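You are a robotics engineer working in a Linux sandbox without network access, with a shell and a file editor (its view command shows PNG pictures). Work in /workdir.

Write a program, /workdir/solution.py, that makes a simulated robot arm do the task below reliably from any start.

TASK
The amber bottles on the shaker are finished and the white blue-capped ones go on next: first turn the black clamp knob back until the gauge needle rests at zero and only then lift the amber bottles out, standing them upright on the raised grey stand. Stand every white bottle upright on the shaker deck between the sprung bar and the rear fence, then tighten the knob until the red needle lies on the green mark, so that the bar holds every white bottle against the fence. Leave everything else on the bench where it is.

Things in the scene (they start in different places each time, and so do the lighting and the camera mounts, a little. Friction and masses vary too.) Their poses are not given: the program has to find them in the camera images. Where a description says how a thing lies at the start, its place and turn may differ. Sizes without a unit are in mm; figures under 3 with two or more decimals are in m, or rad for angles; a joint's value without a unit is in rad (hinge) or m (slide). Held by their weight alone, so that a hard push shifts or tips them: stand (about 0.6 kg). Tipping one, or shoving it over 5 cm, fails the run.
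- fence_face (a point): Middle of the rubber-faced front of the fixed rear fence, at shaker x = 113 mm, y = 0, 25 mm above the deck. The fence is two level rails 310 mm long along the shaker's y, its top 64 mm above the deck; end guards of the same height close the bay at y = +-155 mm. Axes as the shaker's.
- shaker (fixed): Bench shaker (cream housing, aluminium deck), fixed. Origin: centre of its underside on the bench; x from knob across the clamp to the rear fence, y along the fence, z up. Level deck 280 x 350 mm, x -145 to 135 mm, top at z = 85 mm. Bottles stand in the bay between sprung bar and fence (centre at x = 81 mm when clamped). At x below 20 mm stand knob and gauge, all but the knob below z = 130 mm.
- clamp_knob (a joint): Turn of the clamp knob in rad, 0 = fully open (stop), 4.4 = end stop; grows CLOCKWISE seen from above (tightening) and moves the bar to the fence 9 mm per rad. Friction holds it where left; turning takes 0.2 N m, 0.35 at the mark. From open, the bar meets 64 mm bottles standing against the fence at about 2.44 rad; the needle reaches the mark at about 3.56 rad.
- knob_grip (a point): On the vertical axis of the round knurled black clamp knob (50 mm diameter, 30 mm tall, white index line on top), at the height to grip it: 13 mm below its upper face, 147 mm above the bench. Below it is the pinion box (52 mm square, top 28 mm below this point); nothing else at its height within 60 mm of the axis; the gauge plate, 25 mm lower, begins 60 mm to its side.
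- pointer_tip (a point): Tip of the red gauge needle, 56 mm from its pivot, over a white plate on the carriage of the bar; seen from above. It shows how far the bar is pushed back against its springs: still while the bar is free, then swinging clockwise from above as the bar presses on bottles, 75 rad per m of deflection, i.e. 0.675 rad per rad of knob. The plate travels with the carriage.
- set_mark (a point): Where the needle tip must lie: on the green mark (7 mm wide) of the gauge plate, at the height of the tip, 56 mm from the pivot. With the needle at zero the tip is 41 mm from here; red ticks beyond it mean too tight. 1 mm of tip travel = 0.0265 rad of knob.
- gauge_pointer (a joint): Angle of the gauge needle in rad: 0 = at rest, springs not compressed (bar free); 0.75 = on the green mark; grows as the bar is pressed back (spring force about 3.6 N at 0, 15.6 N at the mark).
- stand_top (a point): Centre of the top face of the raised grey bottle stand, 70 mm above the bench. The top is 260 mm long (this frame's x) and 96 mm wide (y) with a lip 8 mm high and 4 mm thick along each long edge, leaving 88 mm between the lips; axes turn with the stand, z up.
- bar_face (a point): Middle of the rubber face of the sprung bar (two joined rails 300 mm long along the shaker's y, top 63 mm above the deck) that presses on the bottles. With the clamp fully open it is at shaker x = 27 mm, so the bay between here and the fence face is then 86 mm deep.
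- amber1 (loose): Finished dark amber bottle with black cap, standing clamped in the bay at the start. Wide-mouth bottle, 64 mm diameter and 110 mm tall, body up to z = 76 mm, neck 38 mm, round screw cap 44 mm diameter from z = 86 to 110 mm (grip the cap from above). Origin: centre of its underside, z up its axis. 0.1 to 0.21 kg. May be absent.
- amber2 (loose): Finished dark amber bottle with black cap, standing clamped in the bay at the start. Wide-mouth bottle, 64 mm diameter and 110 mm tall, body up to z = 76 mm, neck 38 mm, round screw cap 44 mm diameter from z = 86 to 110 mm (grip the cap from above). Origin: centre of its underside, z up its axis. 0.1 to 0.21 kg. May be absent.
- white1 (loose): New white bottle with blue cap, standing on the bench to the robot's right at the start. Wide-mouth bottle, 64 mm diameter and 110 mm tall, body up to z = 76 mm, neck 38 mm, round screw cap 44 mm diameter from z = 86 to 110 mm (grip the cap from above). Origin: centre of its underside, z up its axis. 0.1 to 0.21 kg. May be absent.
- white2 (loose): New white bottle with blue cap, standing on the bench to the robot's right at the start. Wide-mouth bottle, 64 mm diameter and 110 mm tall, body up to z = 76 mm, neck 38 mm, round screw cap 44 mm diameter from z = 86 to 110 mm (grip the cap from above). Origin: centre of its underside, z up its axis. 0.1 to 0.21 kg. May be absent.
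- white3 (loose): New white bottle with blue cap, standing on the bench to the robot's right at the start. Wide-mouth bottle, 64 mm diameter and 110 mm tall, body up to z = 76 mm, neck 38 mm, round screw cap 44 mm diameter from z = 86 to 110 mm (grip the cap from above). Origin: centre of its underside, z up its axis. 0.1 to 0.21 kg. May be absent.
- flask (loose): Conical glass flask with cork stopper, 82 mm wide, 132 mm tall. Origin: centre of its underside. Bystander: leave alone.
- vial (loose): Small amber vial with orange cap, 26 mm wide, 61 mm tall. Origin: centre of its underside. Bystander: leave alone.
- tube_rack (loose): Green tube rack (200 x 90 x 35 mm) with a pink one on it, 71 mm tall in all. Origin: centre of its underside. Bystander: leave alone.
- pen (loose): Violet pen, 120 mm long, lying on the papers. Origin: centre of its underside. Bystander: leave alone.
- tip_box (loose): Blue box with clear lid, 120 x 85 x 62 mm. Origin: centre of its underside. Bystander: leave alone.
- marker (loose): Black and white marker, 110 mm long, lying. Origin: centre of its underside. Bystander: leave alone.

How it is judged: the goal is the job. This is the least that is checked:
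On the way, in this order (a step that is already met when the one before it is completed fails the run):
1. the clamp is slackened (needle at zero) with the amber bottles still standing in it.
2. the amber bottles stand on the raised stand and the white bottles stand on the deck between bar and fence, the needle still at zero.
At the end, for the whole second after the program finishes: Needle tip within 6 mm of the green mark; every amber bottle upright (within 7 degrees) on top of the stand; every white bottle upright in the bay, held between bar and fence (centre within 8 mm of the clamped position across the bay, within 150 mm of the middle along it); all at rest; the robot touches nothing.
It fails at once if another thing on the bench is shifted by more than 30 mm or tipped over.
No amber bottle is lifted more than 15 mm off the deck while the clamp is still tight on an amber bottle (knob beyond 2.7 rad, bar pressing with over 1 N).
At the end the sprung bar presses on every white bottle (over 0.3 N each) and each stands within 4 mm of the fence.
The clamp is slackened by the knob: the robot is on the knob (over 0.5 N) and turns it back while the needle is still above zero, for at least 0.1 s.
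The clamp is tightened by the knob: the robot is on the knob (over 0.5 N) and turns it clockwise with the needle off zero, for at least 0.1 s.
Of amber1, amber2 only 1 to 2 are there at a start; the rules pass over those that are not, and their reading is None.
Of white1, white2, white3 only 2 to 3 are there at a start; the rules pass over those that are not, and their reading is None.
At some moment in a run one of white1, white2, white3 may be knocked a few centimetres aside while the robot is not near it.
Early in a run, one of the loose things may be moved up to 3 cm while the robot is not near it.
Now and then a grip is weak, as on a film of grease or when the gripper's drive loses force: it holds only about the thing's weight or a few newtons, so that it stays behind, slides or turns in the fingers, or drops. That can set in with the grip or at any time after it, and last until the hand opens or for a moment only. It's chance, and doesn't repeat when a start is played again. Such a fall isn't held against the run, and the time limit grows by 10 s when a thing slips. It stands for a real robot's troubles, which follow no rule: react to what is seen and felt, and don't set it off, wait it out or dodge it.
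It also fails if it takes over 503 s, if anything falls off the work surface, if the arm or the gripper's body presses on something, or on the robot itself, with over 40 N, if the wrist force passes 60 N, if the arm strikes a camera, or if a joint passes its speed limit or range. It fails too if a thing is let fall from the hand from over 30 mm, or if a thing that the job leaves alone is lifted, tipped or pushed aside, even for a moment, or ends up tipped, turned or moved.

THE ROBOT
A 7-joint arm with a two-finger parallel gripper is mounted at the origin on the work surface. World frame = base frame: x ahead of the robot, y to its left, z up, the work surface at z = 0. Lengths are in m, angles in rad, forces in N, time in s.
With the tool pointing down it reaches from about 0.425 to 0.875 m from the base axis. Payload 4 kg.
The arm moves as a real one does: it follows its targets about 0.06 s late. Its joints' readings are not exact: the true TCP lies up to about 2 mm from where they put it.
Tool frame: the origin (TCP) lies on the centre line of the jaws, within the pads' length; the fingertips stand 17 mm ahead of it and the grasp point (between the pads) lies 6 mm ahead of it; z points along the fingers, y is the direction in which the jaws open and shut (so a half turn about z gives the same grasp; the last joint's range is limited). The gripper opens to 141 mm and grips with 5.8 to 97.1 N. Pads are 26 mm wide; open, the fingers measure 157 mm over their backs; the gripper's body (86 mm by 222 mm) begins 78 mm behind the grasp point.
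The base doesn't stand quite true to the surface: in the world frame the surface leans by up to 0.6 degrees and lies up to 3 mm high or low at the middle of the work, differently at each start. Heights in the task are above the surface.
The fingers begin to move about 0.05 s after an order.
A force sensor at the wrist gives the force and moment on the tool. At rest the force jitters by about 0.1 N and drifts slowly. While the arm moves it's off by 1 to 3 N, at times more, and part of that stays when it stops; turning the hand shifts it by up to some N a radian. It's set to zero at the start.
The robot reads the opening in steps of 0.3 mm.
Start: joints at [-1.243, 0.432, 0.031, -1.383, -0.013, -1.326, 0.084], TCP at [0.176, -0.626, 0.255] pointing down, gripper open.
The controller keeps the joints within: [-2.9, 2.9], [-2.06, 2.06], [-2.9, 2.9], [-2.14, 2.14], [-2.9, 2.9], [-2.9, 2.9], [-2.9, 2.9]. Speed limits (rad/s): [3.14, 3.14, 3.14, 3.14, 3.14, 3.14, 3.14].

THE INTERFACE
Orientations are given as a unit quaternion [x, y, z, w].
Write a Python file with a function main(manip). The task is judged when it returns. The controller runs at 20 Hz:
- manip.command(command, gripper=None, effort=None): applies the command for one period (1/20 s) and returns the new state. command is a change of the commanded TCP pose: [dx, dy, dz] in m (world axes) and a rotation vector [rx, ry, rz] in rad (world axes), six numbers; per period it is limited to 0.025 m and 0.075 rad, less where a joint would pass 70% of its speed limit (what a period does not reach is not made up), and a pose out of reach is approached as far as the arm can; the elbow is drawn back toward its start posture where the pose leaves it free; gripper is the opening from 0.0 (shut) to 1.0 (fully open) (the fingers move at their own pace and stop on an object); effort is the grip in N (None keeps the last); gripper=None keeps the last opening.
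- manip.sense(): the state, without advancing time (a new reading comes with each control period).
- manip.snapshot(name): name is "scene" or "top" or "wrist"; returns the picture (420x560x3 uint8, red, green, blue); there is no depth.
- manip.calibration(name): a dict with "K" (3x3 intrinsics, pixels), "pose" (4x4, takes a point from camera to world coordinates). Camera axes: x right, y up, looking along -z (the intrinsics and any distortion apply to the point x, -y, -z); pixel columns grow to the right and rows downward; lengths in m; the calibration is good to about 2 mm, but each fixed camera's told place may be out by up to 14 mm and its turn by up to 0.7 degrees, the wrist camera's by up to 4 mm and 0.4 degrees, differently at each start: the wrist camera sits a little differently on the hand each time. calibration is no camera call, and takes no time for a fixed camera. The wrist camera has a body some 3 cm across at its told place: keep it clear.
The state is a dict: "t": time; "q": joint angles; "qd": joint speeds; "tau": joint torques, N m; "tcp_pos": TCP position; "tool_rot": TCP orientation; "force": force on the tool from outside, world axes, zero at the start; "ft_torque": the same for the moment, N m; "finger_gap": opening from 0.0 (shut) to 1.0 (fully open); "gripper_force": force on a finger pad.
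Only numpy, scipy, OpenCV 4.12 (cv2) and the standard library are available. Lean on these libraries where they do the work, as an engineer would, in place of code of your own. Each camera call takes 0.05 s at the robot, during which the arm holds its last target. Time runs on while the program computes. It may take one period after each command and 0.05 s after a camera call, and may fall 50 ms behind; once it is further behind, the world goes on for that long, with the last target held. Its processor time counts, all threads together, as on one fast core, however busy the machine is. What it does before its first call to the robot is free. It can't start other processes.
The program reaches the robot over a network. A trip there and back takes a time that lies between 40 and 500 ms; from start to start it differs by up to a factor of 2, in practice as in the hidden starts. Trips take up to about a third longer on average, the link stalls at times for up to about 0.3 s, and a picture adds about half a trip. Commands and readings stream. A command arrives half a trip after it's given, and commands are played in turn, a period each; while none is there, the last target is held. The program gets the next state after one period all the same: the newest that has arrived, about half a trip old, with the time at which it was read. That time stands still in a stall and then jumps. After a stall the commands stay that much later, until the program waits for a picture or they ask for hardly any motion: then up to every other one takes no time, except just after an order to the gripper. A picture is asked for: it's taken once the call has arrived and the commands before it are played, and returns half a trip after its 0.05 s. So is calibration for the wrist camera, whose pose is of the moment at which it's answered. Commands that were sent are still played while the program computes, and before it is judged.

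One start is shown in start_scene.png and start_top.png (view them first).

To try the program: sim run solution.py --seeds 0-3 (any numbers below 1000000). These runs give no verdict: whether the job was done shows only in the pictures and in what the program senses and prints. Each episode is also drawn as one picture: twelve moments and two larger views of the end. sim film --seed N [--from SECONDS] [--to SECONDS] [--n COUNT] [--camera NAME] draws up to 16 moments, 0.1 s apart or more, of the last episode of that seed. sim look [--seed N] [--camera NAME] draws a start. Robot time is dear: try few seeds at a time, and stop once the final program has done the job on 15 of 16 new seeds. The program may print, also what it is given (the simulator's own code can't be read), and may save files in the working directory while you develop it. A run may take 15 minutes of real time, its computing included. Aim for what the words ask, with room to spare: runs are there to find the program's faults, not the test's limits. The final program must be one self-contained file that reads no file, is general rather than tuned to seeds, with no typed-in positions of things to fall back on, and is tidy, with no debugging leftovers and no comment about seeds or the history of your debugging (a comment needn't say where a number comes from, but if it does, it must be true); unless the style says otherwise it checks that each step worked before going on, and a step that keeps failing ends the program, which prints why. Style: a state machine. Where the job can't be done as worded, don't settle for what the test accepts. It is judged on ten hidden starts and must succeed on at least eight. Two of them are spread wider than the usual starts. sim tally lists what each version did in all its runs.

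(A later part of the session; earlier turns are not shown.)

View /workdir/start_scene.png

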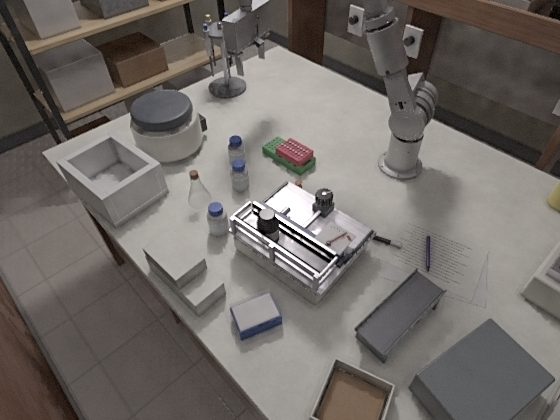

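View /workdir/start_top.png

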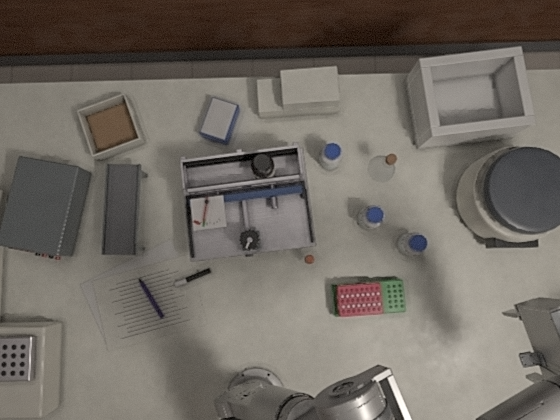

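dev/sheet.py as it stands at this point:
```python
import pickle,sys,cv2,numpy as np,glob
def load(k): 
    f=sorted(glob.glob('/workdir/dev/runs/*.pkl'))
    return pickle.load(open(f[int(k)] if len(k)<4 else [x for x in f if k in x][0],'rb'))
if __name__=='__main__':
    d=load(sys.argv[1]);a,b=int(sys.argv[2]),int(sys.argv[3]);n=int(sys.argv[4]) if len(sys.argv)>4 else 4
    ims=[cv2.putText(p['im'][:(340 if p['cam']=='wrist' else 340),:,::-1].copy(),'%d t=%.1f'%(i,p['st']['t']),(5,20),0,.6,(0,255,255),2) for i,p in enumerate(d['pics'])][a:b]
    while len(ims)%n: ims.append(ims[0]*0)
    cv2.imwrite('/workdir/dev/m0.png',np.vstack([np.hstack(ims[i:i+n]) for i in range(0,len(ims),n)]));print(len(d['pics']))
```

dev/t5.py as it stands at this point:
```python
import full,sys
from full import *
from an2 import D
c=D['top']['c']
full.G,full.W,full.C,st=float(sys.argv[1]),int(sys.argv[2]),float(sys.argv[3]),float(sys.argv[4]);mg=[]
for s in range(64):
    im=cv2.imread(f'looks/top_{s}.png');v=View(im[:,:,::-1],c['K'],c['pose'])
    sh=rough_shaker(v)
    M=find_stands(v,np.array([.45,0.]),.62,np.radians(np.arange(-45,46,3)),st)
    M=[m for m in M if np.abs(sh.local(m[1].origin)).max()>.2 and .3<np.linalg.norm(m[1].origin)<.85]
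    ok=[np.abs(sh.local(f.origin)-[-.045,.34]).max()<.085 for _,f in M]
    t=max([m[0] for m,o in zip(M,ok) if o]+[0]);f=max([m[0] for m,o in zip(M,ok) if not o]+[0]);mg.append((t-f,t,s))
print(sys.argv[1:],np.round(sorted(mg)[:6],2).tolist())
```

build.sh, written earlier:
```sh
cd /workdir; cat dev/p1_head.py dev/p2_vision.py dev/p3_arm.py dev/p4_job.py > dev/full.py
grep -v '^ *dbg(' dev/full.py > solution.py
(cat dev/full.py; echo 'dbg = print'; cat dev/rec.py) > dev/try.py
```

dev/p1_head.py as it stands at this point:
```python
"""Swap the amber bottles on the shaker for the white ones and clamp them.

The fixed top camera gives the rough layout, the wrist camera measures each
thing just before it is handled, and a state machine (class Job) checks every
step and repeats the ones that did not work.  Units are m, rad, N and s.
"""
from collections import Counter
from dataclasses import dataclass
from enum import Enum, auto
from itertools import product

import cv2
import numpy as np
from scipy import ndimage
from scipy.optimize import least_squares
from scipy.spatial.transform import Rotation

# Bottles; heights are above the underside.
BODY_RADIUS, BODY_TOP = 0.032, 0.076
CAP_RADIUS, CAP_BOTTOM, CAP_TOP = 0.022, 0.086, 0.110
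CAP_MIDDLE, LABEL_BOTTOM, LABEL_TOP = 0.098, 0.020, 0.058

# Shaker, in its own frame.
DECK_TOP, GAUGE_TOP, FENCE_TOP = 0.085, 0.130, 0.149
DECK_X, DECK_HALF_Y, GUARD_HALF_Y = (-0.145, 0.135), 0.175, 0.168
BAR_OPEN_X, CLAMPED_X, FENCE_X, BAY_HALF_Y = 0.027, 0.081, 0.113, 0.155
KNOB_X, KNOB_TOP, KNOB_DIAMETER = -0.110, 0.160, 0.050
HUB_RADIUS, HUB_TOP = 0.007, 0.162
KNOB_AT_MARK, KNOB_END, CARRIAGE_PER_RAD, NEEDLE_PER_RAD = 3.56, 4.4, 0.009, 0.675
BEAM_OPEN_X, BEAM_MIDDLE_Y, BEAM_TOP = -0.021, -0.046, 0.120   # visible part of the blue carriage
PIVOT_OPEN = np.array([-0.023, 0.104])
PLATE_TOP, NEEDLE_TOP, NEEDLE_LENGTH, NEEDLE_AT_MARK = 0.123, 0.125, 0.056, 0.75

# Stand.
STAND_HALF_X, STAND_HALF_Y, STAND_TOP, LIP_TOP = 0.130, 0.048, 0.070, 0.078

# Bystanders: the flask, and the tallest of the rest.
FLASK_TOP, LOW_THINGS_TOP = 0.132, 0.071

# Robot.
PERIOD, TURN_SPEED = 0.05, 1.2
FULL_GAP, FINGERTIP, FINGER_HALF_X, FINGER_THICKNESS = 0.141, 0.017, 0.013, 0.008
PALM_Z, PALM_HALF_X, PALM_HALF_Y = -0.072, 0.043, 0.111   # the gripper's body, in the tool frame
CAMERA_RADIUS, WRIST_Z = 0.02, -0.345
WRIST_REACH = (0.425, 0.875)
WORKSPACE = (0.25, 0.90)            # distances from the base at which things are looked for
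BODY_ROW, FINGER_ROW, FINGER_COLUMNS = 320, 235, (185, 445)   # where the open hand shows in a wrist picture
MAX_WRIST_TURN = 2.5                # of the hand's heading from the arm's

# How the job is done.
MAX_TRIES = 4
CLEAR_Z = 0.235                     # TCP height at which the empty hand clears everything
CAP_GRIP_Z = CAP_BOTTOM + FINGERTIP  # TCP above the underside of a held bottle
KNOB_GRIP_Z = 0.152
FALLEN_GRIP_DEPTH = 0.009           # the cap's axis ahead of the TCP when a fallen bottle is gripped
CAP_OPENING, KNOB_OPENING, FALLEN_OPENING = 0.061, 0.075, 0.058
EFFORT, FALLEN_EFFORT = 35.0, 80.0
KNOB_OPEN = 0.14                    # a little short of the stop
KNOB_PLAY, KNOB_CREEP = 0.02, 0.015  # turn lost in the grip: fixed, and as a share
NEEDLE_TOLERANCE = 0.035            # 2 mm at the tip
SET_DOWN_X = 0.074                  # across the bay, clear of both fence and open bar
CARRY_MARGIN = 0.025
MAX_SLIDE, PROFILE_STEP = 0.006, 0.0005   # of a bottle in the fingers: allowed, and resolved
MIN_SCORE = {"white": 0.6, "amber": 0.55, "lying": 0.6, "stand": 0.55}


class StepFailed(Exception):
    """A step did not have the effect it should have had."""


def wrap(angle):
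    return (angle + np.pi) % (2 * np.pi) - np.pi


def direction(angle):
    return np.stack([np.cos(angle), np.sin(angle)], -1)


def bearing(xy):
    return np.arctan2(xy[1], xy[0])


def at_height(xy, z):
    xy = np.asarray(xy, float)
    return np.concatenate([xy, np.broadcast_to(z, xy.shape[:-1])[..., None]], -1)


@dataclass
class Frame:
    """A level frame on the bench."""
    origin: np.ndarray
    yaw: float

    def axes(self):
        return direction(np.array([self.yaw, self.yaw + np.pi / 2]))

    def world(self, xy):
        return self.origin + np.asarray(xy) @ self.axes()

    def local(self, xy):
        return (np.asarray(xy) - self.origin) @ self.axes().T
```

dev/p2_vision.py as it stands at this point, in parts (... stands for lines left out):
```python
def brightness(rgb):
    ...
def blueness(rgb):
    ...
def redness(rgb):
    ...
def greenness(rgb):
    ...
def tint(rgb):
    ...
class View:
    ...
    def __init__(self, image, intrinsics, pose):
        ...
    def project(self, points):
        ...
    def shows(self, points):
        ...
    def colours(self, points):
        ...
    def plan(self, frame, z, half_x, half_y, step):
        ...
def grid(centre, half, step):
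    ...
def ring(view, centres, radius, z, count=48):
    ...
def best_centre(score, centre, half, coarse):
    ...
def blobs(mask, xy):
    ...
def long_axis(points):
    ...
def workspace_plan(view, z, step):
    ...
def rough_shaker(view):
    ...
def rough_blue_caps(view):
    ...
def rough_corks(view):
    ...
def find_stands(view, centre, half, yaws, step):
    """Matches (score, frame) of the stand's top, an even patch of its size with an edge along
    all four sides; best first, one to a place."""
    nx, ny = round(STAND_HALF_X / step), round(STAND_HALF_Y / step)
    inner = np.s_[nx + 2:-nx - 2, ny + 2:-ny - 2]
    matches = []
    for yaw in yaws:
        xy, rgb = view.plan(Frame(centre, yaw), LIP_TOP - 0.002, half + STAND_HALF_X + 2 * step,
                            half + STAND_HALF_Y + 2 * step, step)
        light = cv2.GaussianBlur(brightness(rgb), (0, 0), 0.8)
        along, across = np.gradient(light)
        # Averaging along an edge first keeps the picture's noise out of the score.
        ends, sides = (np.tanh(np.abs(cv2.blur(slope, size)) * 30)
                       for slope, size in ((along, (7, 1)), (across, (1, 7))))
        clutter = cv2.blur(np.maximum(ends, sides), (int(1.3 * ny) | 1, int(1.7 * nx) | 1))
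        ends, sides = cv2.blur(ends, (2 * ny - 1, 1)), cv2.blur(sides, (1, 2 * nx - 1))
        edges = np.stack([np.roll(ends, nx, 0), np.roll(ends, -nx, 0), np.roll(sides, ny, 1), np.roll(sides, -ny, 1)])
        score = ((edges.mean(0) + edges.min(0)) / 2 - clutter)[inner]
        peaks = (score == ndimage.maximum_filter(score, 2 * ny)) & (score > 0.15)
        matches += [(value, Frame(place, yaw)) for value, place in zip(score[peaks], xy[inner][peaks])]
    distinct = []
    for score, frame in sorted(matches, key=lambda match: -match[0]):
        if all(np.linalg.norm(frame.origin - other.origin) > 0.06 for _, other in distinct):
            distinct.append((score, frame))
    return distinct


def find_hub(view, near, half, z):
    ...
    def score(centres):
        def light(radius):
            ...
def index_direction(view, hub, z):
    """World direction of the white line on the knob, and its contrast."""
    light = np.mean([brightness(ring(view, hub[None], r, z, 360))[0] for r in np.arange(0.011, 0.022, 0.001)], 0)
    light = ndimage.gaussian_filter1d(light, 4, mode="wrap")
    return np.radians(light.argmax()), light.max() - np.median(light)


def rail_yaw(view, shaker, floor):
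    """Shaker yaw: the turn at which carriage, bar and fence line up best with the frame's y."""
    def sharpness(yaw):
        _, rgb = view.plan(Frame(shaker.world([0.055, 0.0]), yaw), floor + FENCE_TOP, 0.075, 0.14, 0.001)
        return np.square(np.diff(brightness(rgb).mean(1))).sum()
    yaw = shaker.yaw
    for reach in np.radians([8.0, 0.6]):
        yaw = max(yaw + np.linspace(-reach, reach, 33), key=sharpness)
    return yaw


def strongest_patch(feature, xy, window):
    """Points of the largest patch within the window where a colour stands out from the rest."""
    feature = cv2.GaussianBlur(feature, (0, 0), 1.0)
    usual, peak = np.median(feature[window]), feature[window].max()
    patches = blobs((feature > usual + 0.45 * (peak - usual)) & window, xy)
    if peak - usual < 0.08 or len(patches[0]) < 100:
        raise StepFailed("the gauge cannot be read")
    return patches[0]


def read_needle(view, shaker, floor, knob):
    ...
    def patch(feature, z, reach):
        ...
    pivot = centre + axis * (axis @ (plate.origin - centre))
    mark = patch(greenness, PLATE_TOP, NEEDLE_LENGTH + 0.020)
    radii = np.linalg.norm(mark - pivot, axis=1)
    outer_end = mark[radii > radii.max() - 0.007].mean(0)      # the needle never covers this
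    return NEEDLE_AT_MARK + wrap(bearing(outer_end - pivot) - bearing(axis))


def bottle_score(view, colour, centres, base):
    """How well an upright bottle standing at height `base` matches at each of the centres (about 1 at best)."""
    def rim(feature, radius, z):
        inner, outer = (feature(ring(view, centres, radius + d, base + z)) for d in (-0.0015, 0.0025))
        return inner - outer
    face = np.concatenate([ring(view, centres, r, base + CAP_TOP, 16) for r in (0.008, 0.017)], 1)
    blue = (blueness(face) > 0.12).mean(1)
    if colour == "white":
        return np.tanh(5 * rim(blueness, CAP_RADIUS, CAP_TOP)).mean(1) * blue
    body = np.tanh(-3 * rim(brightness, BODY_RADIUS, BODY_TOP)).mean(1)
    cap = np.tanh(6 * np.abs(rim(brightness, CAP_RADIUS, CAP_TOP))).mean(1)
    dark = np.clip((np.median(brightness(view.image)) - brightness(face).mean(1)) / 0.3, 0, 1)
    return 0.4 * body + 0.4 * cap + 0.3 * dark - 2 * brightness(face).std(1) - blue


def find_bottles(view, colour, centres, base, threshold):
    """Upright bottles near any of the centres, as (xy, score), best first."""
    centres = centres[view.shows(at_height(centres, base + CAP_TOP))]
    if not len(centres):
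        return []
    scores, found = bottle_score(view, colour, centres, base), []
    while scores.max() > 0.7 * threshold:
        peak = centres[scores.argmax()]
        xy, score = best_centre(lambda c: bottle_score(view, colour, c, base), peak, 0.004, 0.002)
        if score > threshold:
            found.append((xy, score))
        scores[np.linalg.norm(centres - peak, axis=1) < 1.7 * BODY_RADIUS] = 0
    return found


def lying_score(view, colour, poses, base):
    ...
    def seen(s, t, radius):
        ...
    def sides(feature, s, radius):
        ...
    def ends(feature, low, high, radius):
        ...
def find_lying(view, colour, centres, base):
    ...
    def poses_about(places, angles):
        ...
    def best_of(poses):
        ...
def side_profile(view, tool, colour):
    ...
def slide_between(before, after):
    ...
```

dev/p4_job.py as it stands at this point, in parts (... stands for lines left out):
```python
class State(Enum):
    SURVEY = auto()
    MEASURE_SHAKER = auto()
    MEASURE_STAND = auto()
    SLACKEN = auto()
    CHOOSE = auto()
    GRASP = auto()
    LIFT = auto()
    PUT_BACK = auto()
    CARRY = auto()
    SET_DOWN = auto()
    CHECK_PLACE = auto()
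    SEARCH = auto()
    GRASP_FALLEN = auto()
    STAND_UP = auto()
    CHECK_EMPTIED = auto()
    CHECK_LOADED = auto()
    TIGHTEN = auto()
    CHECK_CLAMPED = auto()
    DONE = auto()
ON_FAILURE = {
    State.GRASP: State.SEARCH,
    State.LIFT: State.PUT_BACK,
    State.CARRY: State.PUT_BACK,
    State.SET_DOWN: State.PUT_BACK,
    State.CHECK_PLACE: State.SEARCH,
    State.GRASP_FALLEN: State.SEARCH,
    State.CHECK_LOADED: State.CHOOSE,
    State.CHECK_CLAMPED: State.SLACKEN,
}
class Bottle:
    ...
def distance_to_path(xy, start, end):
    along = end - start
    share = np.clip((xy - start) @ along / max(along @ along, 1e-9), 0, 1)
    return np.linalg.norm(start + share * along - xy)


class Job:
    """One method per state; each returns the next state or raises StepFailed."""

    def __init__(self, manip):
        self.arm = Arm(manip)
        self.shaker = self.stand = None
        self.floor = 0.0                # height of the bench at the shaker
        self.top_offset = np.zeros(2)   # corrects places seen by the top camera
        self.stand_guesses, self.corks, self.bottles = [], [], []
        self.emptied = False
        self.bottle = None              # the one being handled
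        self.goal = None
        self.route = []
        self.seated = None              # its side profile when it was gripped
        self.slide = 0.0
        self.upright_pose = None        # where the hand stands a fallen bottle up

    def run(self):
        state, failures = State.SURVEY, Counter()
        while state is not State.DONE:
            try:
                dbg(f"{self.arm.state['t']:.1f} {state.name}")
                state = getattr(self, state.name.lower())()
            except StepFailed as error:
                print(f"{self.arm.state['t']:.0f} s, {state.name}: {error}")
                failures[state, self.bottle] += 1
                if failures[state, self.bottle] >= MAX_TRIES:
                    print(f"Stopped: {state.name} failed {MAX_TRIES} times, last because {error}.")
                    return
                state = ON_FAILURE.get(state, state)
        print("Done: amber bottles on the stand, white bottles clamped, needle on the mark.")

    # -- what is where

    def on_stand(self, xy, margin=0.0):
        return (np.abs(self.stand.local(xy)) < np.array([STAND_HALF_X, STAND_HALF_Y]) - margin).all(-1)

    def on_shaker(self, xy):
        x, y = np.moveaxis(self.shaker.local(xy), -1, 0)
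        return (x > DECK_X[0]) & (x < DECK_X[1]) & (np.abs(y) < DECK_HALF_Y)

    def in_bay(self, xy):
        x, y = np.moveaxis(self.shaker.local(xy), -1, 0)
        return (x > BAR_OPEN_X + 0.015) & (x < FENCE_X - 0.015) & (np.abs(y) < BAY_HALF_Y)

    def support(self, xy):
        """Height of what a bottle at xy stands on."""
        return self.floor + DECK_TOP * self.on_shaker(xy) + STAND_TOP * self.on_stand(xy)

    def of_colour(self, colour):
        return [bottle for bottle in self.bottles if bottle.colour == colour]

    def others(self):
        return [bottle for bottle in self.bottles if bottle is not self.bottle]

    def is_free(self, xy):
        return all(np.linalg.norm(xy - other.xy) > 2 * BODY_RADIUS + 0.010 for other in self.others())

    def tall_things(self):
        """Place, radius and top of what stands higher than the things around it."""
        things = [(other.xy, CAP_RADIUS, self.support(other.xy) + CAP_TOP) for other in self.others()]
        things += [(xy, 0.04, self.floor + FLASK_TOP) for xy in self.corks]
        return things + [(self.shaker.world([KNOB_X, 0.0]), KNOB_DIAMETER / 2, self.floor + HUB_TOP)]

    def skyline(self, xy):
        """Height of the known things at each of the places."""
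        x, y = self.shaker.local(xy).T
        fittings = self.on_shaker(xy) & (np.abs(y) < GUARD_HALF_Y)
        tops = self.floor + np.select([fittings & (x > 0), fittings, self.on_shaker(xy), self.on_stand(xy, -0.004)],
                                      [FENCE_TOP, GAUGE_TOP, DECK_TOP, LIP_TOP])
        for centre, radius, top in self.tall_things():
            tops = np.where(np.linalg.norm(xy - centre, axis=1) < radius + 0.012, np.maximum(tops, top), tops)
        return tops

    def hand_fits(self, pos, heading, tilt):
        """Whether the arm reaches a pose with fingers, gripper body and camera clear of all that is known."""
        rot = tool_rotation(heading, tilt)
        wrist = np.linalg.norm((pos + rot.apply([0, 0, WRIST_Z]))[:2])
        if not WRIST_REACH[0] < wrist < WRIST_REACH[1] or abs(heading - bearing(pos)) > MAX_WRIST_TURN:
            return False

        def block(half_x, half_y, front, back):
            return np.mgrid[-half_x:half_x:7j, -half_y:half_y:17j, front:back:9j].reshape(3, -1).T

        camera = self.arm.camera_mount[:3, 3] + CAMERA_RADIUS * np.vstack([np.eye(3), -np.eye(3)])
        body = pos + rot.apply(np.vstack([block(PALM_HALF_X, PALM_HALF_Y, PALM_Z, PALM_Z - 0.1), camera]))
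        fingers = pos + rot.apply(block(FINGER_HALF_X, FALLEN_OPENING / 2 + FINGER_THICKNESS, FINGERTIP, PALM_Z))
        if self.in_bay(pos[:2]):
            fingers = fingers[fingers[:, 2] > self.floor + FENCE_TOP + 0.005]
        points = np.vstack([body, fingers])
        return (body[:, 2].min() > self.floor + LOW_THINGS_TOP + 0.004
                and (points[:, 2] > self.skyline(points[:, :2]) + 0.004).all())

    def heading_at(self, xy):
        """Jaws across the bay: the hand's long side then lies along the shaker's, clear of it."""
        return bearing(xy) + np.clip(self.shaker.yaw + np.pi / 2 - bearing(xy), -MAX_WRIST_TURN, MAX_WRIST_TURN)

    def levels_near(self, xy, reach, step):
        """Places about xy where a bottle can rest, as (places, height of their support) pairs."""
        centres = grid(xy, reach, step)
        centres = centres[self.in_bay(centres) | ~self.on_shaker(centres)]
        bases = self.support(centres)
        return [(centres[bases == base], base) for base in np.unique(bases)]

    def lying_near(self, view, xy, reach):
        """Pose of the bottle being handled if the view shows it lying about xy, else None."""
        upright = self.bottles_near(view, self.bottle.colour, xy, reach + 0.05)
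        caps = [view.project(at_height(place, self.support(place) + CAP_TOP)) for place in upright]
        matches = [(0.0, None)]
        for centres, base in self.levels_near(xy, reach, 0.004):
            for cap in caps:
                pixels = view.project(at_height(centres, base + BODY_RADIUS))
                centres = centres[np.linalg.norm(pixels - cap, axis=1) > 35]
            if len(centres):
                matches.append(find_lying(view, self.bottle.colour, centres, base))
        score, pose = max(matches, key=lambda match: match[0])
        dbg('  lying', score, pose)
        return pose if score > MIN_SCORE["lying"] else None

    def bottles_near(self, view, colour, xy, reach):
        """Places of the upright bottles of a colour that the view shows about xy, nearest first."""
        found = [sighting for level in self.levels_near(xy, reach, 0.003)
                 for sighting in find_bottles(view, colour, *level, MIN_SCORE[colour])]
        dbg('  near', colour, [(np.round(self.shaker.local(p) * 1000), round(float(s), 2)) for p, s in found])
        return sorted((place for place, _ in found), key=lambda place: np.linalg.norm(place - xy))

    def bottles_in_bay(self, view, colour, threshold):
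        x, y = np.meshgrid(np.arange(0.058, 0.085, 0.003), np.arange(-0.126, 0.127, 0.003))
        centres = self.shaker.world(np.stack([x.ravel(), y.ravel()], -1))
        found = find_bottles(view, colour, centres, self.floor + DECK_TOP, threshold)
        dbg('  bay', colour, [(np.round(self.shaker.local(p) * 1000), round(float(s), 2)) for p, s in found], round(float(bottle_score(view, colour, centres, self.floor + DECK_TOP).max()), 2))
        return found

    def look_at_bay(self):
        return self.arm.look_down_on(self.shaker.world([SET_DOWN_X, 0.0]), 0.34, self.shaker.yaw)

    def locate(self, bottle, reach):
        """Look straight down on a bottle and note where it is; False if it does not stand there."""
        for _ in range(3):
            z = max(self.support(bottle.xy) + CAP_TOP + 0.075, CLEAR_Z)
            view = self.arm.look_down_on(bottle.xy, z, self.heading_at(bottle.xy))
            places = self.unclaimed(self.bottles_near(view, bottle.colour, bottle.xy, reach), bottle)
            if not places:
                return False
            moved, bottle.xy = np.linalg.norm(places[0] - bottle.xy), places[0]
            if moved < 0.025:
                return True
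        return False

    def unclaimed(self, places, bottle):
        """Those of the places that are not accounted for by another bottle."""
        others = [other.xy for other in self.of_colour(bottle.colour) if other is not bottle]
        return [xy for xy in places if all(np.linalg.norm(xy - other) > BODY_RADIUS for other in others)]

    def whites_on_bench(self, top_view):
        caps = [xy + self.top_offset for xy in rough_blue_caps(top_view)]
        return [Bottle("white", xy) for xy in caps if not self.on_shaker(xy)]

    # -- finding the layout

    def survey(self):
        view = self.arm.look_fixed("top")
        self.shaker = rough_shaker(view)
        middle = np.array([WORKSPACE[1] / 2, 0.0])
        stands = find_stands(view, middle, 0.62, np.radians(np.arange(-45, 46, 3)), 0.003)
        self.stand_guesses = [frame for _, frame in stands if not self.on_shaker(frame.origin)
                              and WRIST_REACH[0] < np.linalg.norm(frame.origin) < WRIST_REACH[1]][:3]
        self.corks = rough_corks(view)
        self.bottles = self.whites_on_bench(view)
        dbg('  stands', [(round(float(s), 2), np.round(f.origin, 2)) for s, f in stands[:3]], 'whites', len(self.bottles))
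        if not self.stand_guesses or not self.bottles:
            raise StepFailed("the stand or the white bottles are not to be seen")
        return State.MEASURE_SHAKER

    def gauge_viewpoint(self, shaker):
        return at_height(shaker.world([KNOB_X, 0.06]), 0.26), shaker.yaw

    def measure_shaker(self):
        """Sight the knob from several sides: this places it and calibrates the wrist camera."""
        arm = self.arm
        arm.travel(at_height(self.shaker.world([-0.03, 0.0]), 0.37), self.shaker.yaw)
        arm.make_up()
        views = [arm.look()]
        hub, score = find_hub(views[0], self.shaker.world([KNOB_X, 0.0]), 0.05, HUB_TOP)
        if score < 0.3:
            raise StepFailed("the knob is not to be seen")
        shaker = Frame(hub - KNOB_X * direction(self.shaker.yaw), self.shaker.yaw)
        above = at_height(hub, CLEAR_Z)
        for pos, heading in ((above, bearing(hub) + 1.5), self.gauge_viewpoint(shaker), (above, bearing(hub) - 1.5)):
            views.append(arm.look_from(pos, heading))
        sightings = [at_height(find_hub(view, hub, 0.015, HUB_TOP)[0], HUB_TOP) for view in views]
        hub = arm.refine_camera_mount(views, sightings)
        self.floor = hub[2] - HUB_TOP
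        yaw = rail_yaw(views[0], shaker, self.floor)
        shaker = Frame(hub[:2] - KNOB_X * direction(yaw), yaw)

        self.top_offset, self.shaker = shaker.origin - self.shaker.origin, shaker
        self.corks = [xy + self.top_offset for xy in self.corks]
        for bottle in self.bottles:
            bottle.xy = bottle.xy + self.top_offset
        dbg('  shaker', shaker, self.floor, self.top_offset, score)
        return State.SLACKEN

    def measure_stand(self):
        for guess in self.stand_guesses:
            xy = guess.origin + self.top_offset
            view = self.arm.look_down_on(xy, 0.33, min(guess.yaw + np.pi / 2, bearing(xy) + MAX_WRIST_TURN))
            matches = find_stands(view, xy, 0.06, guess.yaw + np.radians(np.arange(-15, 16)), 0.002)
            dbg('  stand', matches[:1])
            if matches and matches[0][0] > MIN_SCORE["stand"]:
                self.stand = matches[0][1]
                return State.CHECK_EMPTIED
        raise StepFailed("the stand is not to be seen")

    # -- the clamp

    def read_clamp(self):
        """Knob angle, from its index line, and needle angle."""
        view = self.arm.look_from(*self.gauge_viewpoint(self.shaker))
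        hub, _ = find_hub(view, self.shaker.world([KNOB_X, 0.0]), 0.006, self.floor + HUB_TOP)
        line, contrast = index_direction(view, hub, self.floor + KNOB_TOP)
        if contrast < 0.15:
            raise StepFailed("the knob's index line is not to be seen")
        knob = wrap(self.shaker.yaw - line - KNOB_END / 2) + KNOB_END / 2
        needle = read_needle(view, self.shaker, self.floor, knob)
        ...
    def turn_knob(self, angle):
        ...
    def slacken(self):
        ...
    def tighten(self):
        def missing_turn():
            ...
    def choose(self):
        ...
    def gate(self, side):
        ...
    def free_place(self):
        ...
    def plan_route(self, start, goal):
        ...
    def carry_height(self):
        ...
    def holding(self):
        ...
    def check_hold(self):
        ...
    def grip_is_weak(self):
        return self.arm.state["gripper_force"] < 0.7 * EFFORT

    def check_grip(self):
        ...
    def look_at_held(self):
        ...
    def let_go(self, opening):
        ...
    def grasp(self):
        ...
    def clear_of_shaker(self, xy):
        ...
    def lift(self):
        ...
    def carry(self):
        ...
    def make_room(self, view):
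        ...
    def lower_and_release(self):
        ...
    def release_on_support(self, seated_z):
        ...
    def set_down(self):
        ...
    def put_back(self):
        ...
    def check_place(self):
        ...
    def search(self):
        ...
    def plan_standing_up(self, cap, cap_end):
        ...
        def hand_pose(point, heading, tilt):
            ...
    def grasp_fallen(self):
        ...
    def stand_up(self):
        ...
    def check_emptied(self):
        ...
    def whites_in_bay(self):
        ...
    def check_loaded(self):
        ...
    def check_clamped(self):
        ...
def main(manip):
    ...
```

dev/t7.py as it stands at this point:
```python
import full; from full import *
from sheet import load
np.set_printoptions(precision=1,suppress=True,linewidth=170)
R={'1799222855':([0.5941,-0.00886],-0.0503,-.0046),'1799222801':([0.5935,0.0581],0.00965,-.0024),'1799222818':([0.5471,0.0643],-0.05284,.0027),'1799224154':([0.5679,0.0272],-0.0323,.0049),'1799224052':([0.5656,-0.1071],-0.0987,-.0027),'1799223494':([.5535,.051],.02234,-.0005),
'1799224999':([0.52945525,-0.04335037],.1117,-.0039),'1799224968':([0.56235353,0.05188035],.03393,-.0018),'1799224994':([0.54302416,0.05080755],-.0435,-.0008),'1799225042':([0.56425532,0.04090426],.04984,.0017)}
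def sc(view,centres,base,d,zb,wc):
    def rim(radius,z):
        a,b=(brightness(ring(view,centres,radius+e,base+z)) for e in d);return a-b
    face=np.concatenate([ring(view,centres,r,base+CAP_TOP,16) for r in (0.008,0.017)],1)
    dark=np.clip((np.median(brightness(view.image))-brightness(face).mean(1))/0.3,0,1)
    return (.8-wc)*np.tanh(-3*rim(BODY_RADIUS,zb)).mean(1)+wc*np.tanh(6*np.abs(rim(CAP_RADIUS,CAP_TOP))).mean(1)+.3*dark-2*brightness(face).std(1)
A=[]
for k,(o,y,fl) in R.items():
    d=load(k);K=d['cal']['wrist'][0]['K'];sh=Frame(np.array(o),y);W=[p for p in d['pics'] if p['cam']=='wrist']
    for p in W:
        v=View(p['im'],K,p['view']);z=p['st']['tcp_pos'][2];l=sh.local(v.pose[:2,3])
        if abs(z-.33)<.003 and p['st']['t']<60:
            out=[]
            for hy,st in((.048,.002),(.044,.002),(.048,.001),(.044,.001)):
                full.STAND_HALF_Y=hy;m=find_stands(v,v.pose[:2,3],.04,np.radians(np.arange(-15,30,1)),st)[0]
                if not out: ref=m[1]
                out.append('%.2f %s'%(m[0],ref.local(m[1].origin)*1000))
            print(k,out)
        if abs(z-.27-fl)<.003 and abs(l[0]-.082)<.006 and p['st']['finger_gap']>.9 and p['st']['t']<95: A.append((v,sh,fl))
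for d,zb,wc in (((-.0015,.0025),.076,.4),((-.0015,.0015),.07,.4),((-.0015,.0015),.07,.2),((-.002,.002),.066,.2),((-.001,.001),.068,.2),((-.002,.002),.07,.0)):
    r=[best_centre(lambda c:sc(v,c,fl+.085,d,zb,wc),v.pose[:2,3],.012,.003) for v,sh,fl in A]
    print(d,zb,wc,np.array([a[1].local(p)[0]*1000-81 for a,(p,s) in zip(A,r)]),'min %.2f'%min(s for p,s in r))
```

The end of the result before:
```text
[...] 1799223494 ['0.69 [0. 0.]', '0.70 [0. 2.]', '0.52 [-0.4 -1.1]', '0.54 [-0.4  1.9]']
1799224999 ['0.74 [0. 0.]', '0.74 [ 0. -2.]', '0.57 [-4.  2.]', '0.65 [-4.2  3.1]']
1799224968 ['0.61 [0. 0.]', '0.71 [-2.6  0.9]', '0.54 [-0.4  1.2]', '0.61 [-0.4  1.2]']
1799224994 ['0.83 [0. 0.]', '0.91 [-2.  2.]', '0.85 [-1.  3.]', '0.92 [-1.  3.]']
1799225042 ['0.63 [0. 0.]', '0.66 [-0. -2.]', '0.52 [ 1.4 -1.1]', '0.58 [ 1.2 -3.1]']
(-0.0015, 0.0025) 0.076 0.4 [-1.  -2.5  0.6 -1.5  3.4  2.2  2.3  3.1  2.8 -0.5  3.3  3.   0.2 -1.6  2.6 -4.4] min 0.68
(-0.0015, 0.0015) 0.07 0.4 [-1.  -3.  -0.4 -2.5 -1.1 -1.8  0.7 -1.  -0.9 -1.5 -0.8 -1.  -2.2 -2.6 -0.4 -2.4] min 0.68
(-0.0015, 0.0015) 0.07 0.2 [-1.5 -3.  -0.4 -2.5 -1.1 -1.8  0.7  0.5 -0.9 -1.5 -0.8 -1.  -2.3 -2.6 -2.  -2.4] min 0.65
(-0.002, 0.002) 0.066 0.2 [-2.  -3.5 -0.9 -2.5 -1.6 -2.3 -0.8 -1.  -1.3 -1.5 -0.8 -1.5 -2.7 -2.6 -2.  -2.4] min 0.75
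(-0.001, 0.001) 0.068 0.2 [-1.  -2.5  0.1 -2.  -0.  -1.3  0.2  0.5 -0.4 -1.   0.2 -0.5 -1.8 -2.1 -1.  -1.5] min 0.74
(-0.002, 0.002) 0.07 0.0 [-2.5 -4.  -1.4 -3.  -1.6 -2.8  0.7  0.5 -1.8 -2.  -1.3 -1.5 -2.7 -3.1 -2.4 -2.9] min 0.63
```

```bash
cd /workdir; python3 - <<'E'
def rep(s,a,b):
    assert s.count(a)==1,(s.count(a),a); return s.replace(a,b)
h=open('dev/p1_head.py').read()
h=rep(h,"BODY_RADIUS, BODY_TOP = 0.032, 0.076","BODY_RADIUS, SHOULDER = 0.032, 0.068   # where the body starts to narrow")
h=rep(h,"STAND_TOP, LIP_TOP = 0.130, 0.048, 0.070, 0.078","STAND_TOP = 0.130, 0.048, 0.070\nLIP_INNER_Y, LIP_TOP = 0.044, 0.078")
h=rep(h,', "stand": 0.55}',', "stand": 0.35}')
open('dev/p1_head.py','w').write(h)
v=open('dev/p2_vision.py').read()
v=rep(v,"    nx, ny = round(STAND_HALF_X / step), round(STAND_HALF_Y / step)\n","    nx, ny, lip = (round(size / step) for size in (STAND_HALF_X, STAND_HALF_Y, LIP_INNER_Y))\n")
v=rep(v,"        edges = np.stack([np.roll(ends, nx, 0), np.roll(ends, -nx, 0), np.roll(sides, ny, 1), np.roll(sides, -ny, 1)])\n","""        edges = np.stack([np.roll(ends, sign * nx, 0) for sign in (1, -1)]
                         + [(np.roll(sides, sign * ny, 1) + np.roll(sides, sign * lip, 1)) / 2 for sign in (1, -1)])
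""")
v=rep(v,"Frame(centre, yaw), LIP_TOP - 0.002,","Frame(centre, yaw), LIP_TOP,")
v=rep(v,'''def bottle_score(view, colour, centres, base):
    """How well an upright bottle standing at height `base` matches at each of the centres (about 1 at best)."""
    def rim(feature, radius, z):
        inner, outer = (feature(ring(view, centres, radius + d, base + z)) for d in (-0.0015, 0.0025))
''','''def bottle_score(view, colour, centres, base, probe):
    """How well an upright bottle standing at height `base` matches at each of the centres (about 1 at best),
    from the contrast between `probe` inside and outside its outlines."""
    def rim(feature, radius, z):
        inner, outer = (feature(ring(view, centres, radius + d, base + z)) for d in (-probe, probe))
''')
v=rep(v,"rim(blueness, CAP_RADIUS, CAP_TOP)","rim(blueness, CAP_RADIUS + 0.0005, CAP_TOP)")
v=rep(v,"BODY_RADIUS, BODY_TOP)","BODY_RADIUS, SHOULDER)")
v=rep(v,"0.4 * body + 0.4 * cap","0.6 * body + 0.2 * cap")
v=rep(v,"bottle_score(view, colour, centres, base), []\n","bottle_score(view, colour, centres, base, 0.002), []\n    fine_probe = 0.002 if colour == \"white\" else 0.001      # a blue cap's rim is ribbed\n")
v=rep(v,"bottle_score(view, colour, c, base), peak, 0.004, 0.002)","bottle_score(view, colour, c, base, fine_probe), peak, 0.004, 0.001)")
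open('dev/p2_vision.py','w').write(v)
j=open('dev/p4_job.py').read()
j=rep(j,"< 0.7 * EFFORT","< 0.95 * EFFORT")
j=rep(j,", round(float(bottle_score(view, colour, centres, self.floor + DECK_TOP).max()), 2))",")")
i0=j.index("    def measure_stand(self):");i1=j.index("    # -- the clamp")
j=j[:i0]+'''    def measure_stand(self):
        """Look at the top camera's guesses in turn until one is plainly the stand, else take the best."""
        matches = []
        for guess in self.stand_guesses:
            xy = guess.origin + self.top_offset
            view = self.arm.look_down_on(xy, 0.33, min(guess.yaw + np.pi / 2, bearing(xy) + MAX_WRIST_TURN))
            matches += find_stands(view, xy, 0.06, guess.yaw + np.radians(np.arange(-15, 16)), 0.0015)
            score, stand = max(matches, key=lambda match: match[0], default=(0.0, None))
            dbg('  stand', score, stand)
            if score > 1.5 * MIN_SCORE["stand"]:
                break
        if score < MIN_SCORE["stand"]:
            raise StepFailed("the stand is not to be seen")
        self.stand = stand
        return State.CHECK_EMPTIED

'''+j[i1:]
open('dev/p4_job.py','w').write(j)
E
sh dev/build.sh; cd dev; cat > t8.py <<'E'
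import full,io,contextlib; from full import *
from sheet import load
exec(open('t7.py').read().split("def sc(")[0].split("np.set_printoptions")[1].split("\n",1)[1])
ims=[];log=[]
for k,(o,y,fl) in R.items():
    d=load(k);K=d['cal']['wrist'][0]['K'];sh=Frame(np.array(o),y);W=[p for p in d['pics'] if p['cam']=='wrist'];st=None;amb=[];bay=[]
    J=Job.__new__(Job);J.shaker=sh;J.floor=fl;J.bottles=[];full.dbg=lambda *a:None
    for p in W:
        v=View(p['im'],K,p['view']);z=p['st']['tcp_pos'][2];l=sh.local(v.pose[:2,3])
        if abs(z-.33)<.003 and p['st']['t']<60:
            s,st=find_stands(v,v.pose[:2,3],.06,np.radians(np.arange(-15,30,1)),.0015)[0];J.stand=st
            xy,rgb=v.plan(Frame(st.origin,st.yaw-np.pi/2),LIP_TOP,.065,.15,.0005);im=rgb[:,:,::-1].clip(0,255).astype(np.uint8).copy()
            for r in (34,226): im[r,::6]=(0,255,0)
            for c in (40,560): im[::6,c]=(0,255,0)
            ims.append(cv2.putText(im,'%.2f'%s,(280,130),0,.7,(0,255,255),2))
        if abs(z-.34)<.003: bay.append([(int(sh.local(q)[0]*1000),round(float(s),2)) for q,s in J.bottles_in_bay(v,'amber',.3)])
        if st and z<.28 and p['st']['finger_gap']>.9 and l[0]>-1:
            b=J.support(v.pose[:2,3])
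            amb+=[round(float(s),2) for q,s in find_bottles(v,'amber',grid(v.pose[:2,3],.03,.003),b,.3)]
    print(k,bay,amb)
ims+=[ims[0]*0]*2
cv2.imwrite('m0.png',np.vstack([np.hstack(ims[i:i+3]) for i in range(0,12,3)]))
E
python3 t8.py; sed -i 's/^full.G.*/st=.003;mg=[]/' t5.py; python3 t5.py
```

View /workdir/dev/m0.png

```text
1799222855 [[(82, 0.94), (83, 0.76)], [], [], []] [0.95, 0.93, 0.95, 0.93]
1799222801 [[(81, 0.79), (81, 0.6)], [], [], []] [0.95, 0.94, 0.95, 0.95]
1799222818 [[(80, 0.8), (79, 0.81)], [], [], []] [0.93, 1.0, 0.92, 0.98]
1799224154 [[(80, 0.82), (80, 0.68)], [], [], []] [0.81, 0.9, 0.78, 0.86, 0.97]
1799224052 [[(80, 0.81), (80, 0.69)], [], []] [0.93, 0.88, 0.9, 0.93, 0.92, 0.95]
1799223494 [[(78, 0.77), (79, 0.74)]] [0.83]
1799224999 [[(81, 0.71)], [], [], []] [0.92, 0.99, 0.36]
1799224968 [[(80, 0.73)], [], [], []] [0.92, 0.8, 0.38, 0.37]
1799224994 [[(79, 0.9)], [], [], []] [0.85, 0.93]
1799225042 [[(79, 0.85), (80, 0.73)], [], [], []] [0.74, 0.69, 0.91, 0.87, 0.33]
[] [[0.05, 0.5, 18.0], [0.13, 0.51, 23.0], [0.13, 0.45, 30.0], [0.14, 0.49, 21.0], [0.15, 0.46, 38.0], [0.21, 0.53, 7.0]]
```

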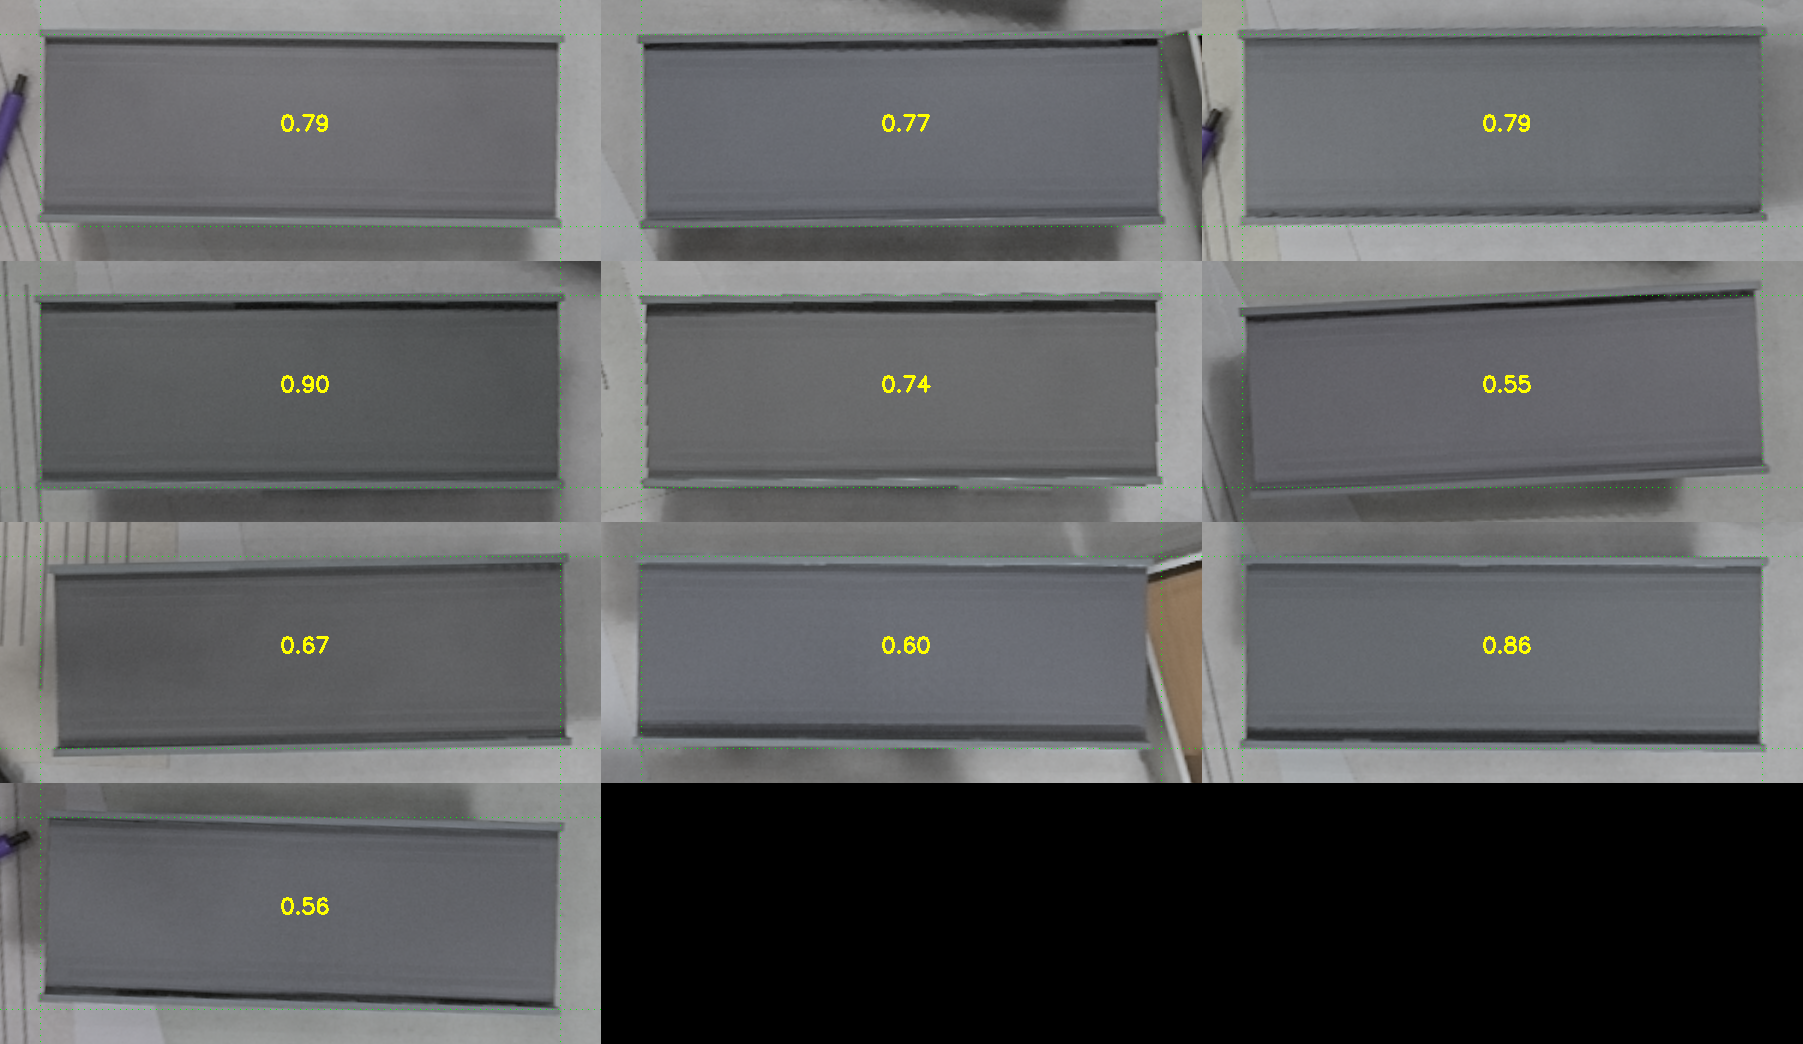

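```bash
cd /workdir; python3 - <<'E'
def rep(s,a,b):
    assert s.count(a)==1,(s.count(a),a); return s.replace(a,b)
v=open('dev/p2_vision.py').read()
i0=v.index("def rail_yaw(");i1=v.index("def strongest_patch(")
v=v[:i0]+'''def align_with_edges(view, frame, z, half_x, half_y):
    """The yaw, near the frame's, at which the long edges in a window line up best with its y."""
    def sharpness(yaw):
        _, rgb = view.plan(Frame(frame.origin, yaw), z, half_x, half_y, 0.001)
        return np.square(np.diff(brightness(rgb).mean(1))).sum()
    yaw = frame.yaw
    for reach in np.radians([8.0, 0.6]):
        yaw = max(yaw + np.linspace(-reach, reach, 33), key=sharpness)
    return yaw


def refine_stand(view, stand):
    """Turn the frame to lie along the lips, then centre it between them."""
    crosswise = Frame(stand.origin, stand.yaw - np.pi / 2)
    yaw = align_with_edges(view, crosswise, LIP_TOP, STAND_HALF_Y + 0.012, STAND_HALF_X - 0.02) + np.pi / 2
    stand, step = Frame(stand.origin, yaw), 0.0005
    _, rgb = view.plan(stand, LIP_TOP, STAND_HALF_X - 0.02, STAND_HALF_Y + 0.012, step)
    edges = ndimage.gaussian_filter1d(np.abs(np.gradient(brightness(rgb).mean(0))), 3)
    mirrored = np.convolve(edges, edges, "same")
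    shift = (mirrored.argmax() - len(edges) // 2) * step / 2
    return Frame(stand.world([0.0, np.clip(shift, -0.005, 0.005)]), yaw)


'''+v[i1:]
open('dev/p2_vision.py','w').write(v)
j=open('dev/p4_job.py').read()
j=rep(j,"        yaw = rail_yaw(views[0], shaker, self.floor)\n","        rails = Frame(shaker.world([0.055, 0.0]), shaker.yaw)\n        yaw = align_with_edges(views[0], rails, self.floor + FENCE_TOP, 0.075, 0.14)\n")
j=rep(j,'''            matches += find_stands(view, xy, 0.06, guess.yaw + np.radians(np.arange(-15, 16)), 0.0015)
''','''            found = find_stands(view, xy, 0.06, guess.yaw + np.radians(np.arange(-15, 16)), 0.002)
            matches += [(score, refine_stand(view, stand)) for score, stand in found[:1]]
''')
open('dev/p4_job.py','w').write(j)
E
sh dev/build.sh; cd dev; sed -i 's/,.0015)\[0\];J.stand=st/,.002)[0];st=refine_stand(v,st);J.stand=st/' t8.py; python3 t8.py >/dev/null
```

View /workdir/dev/m0.png

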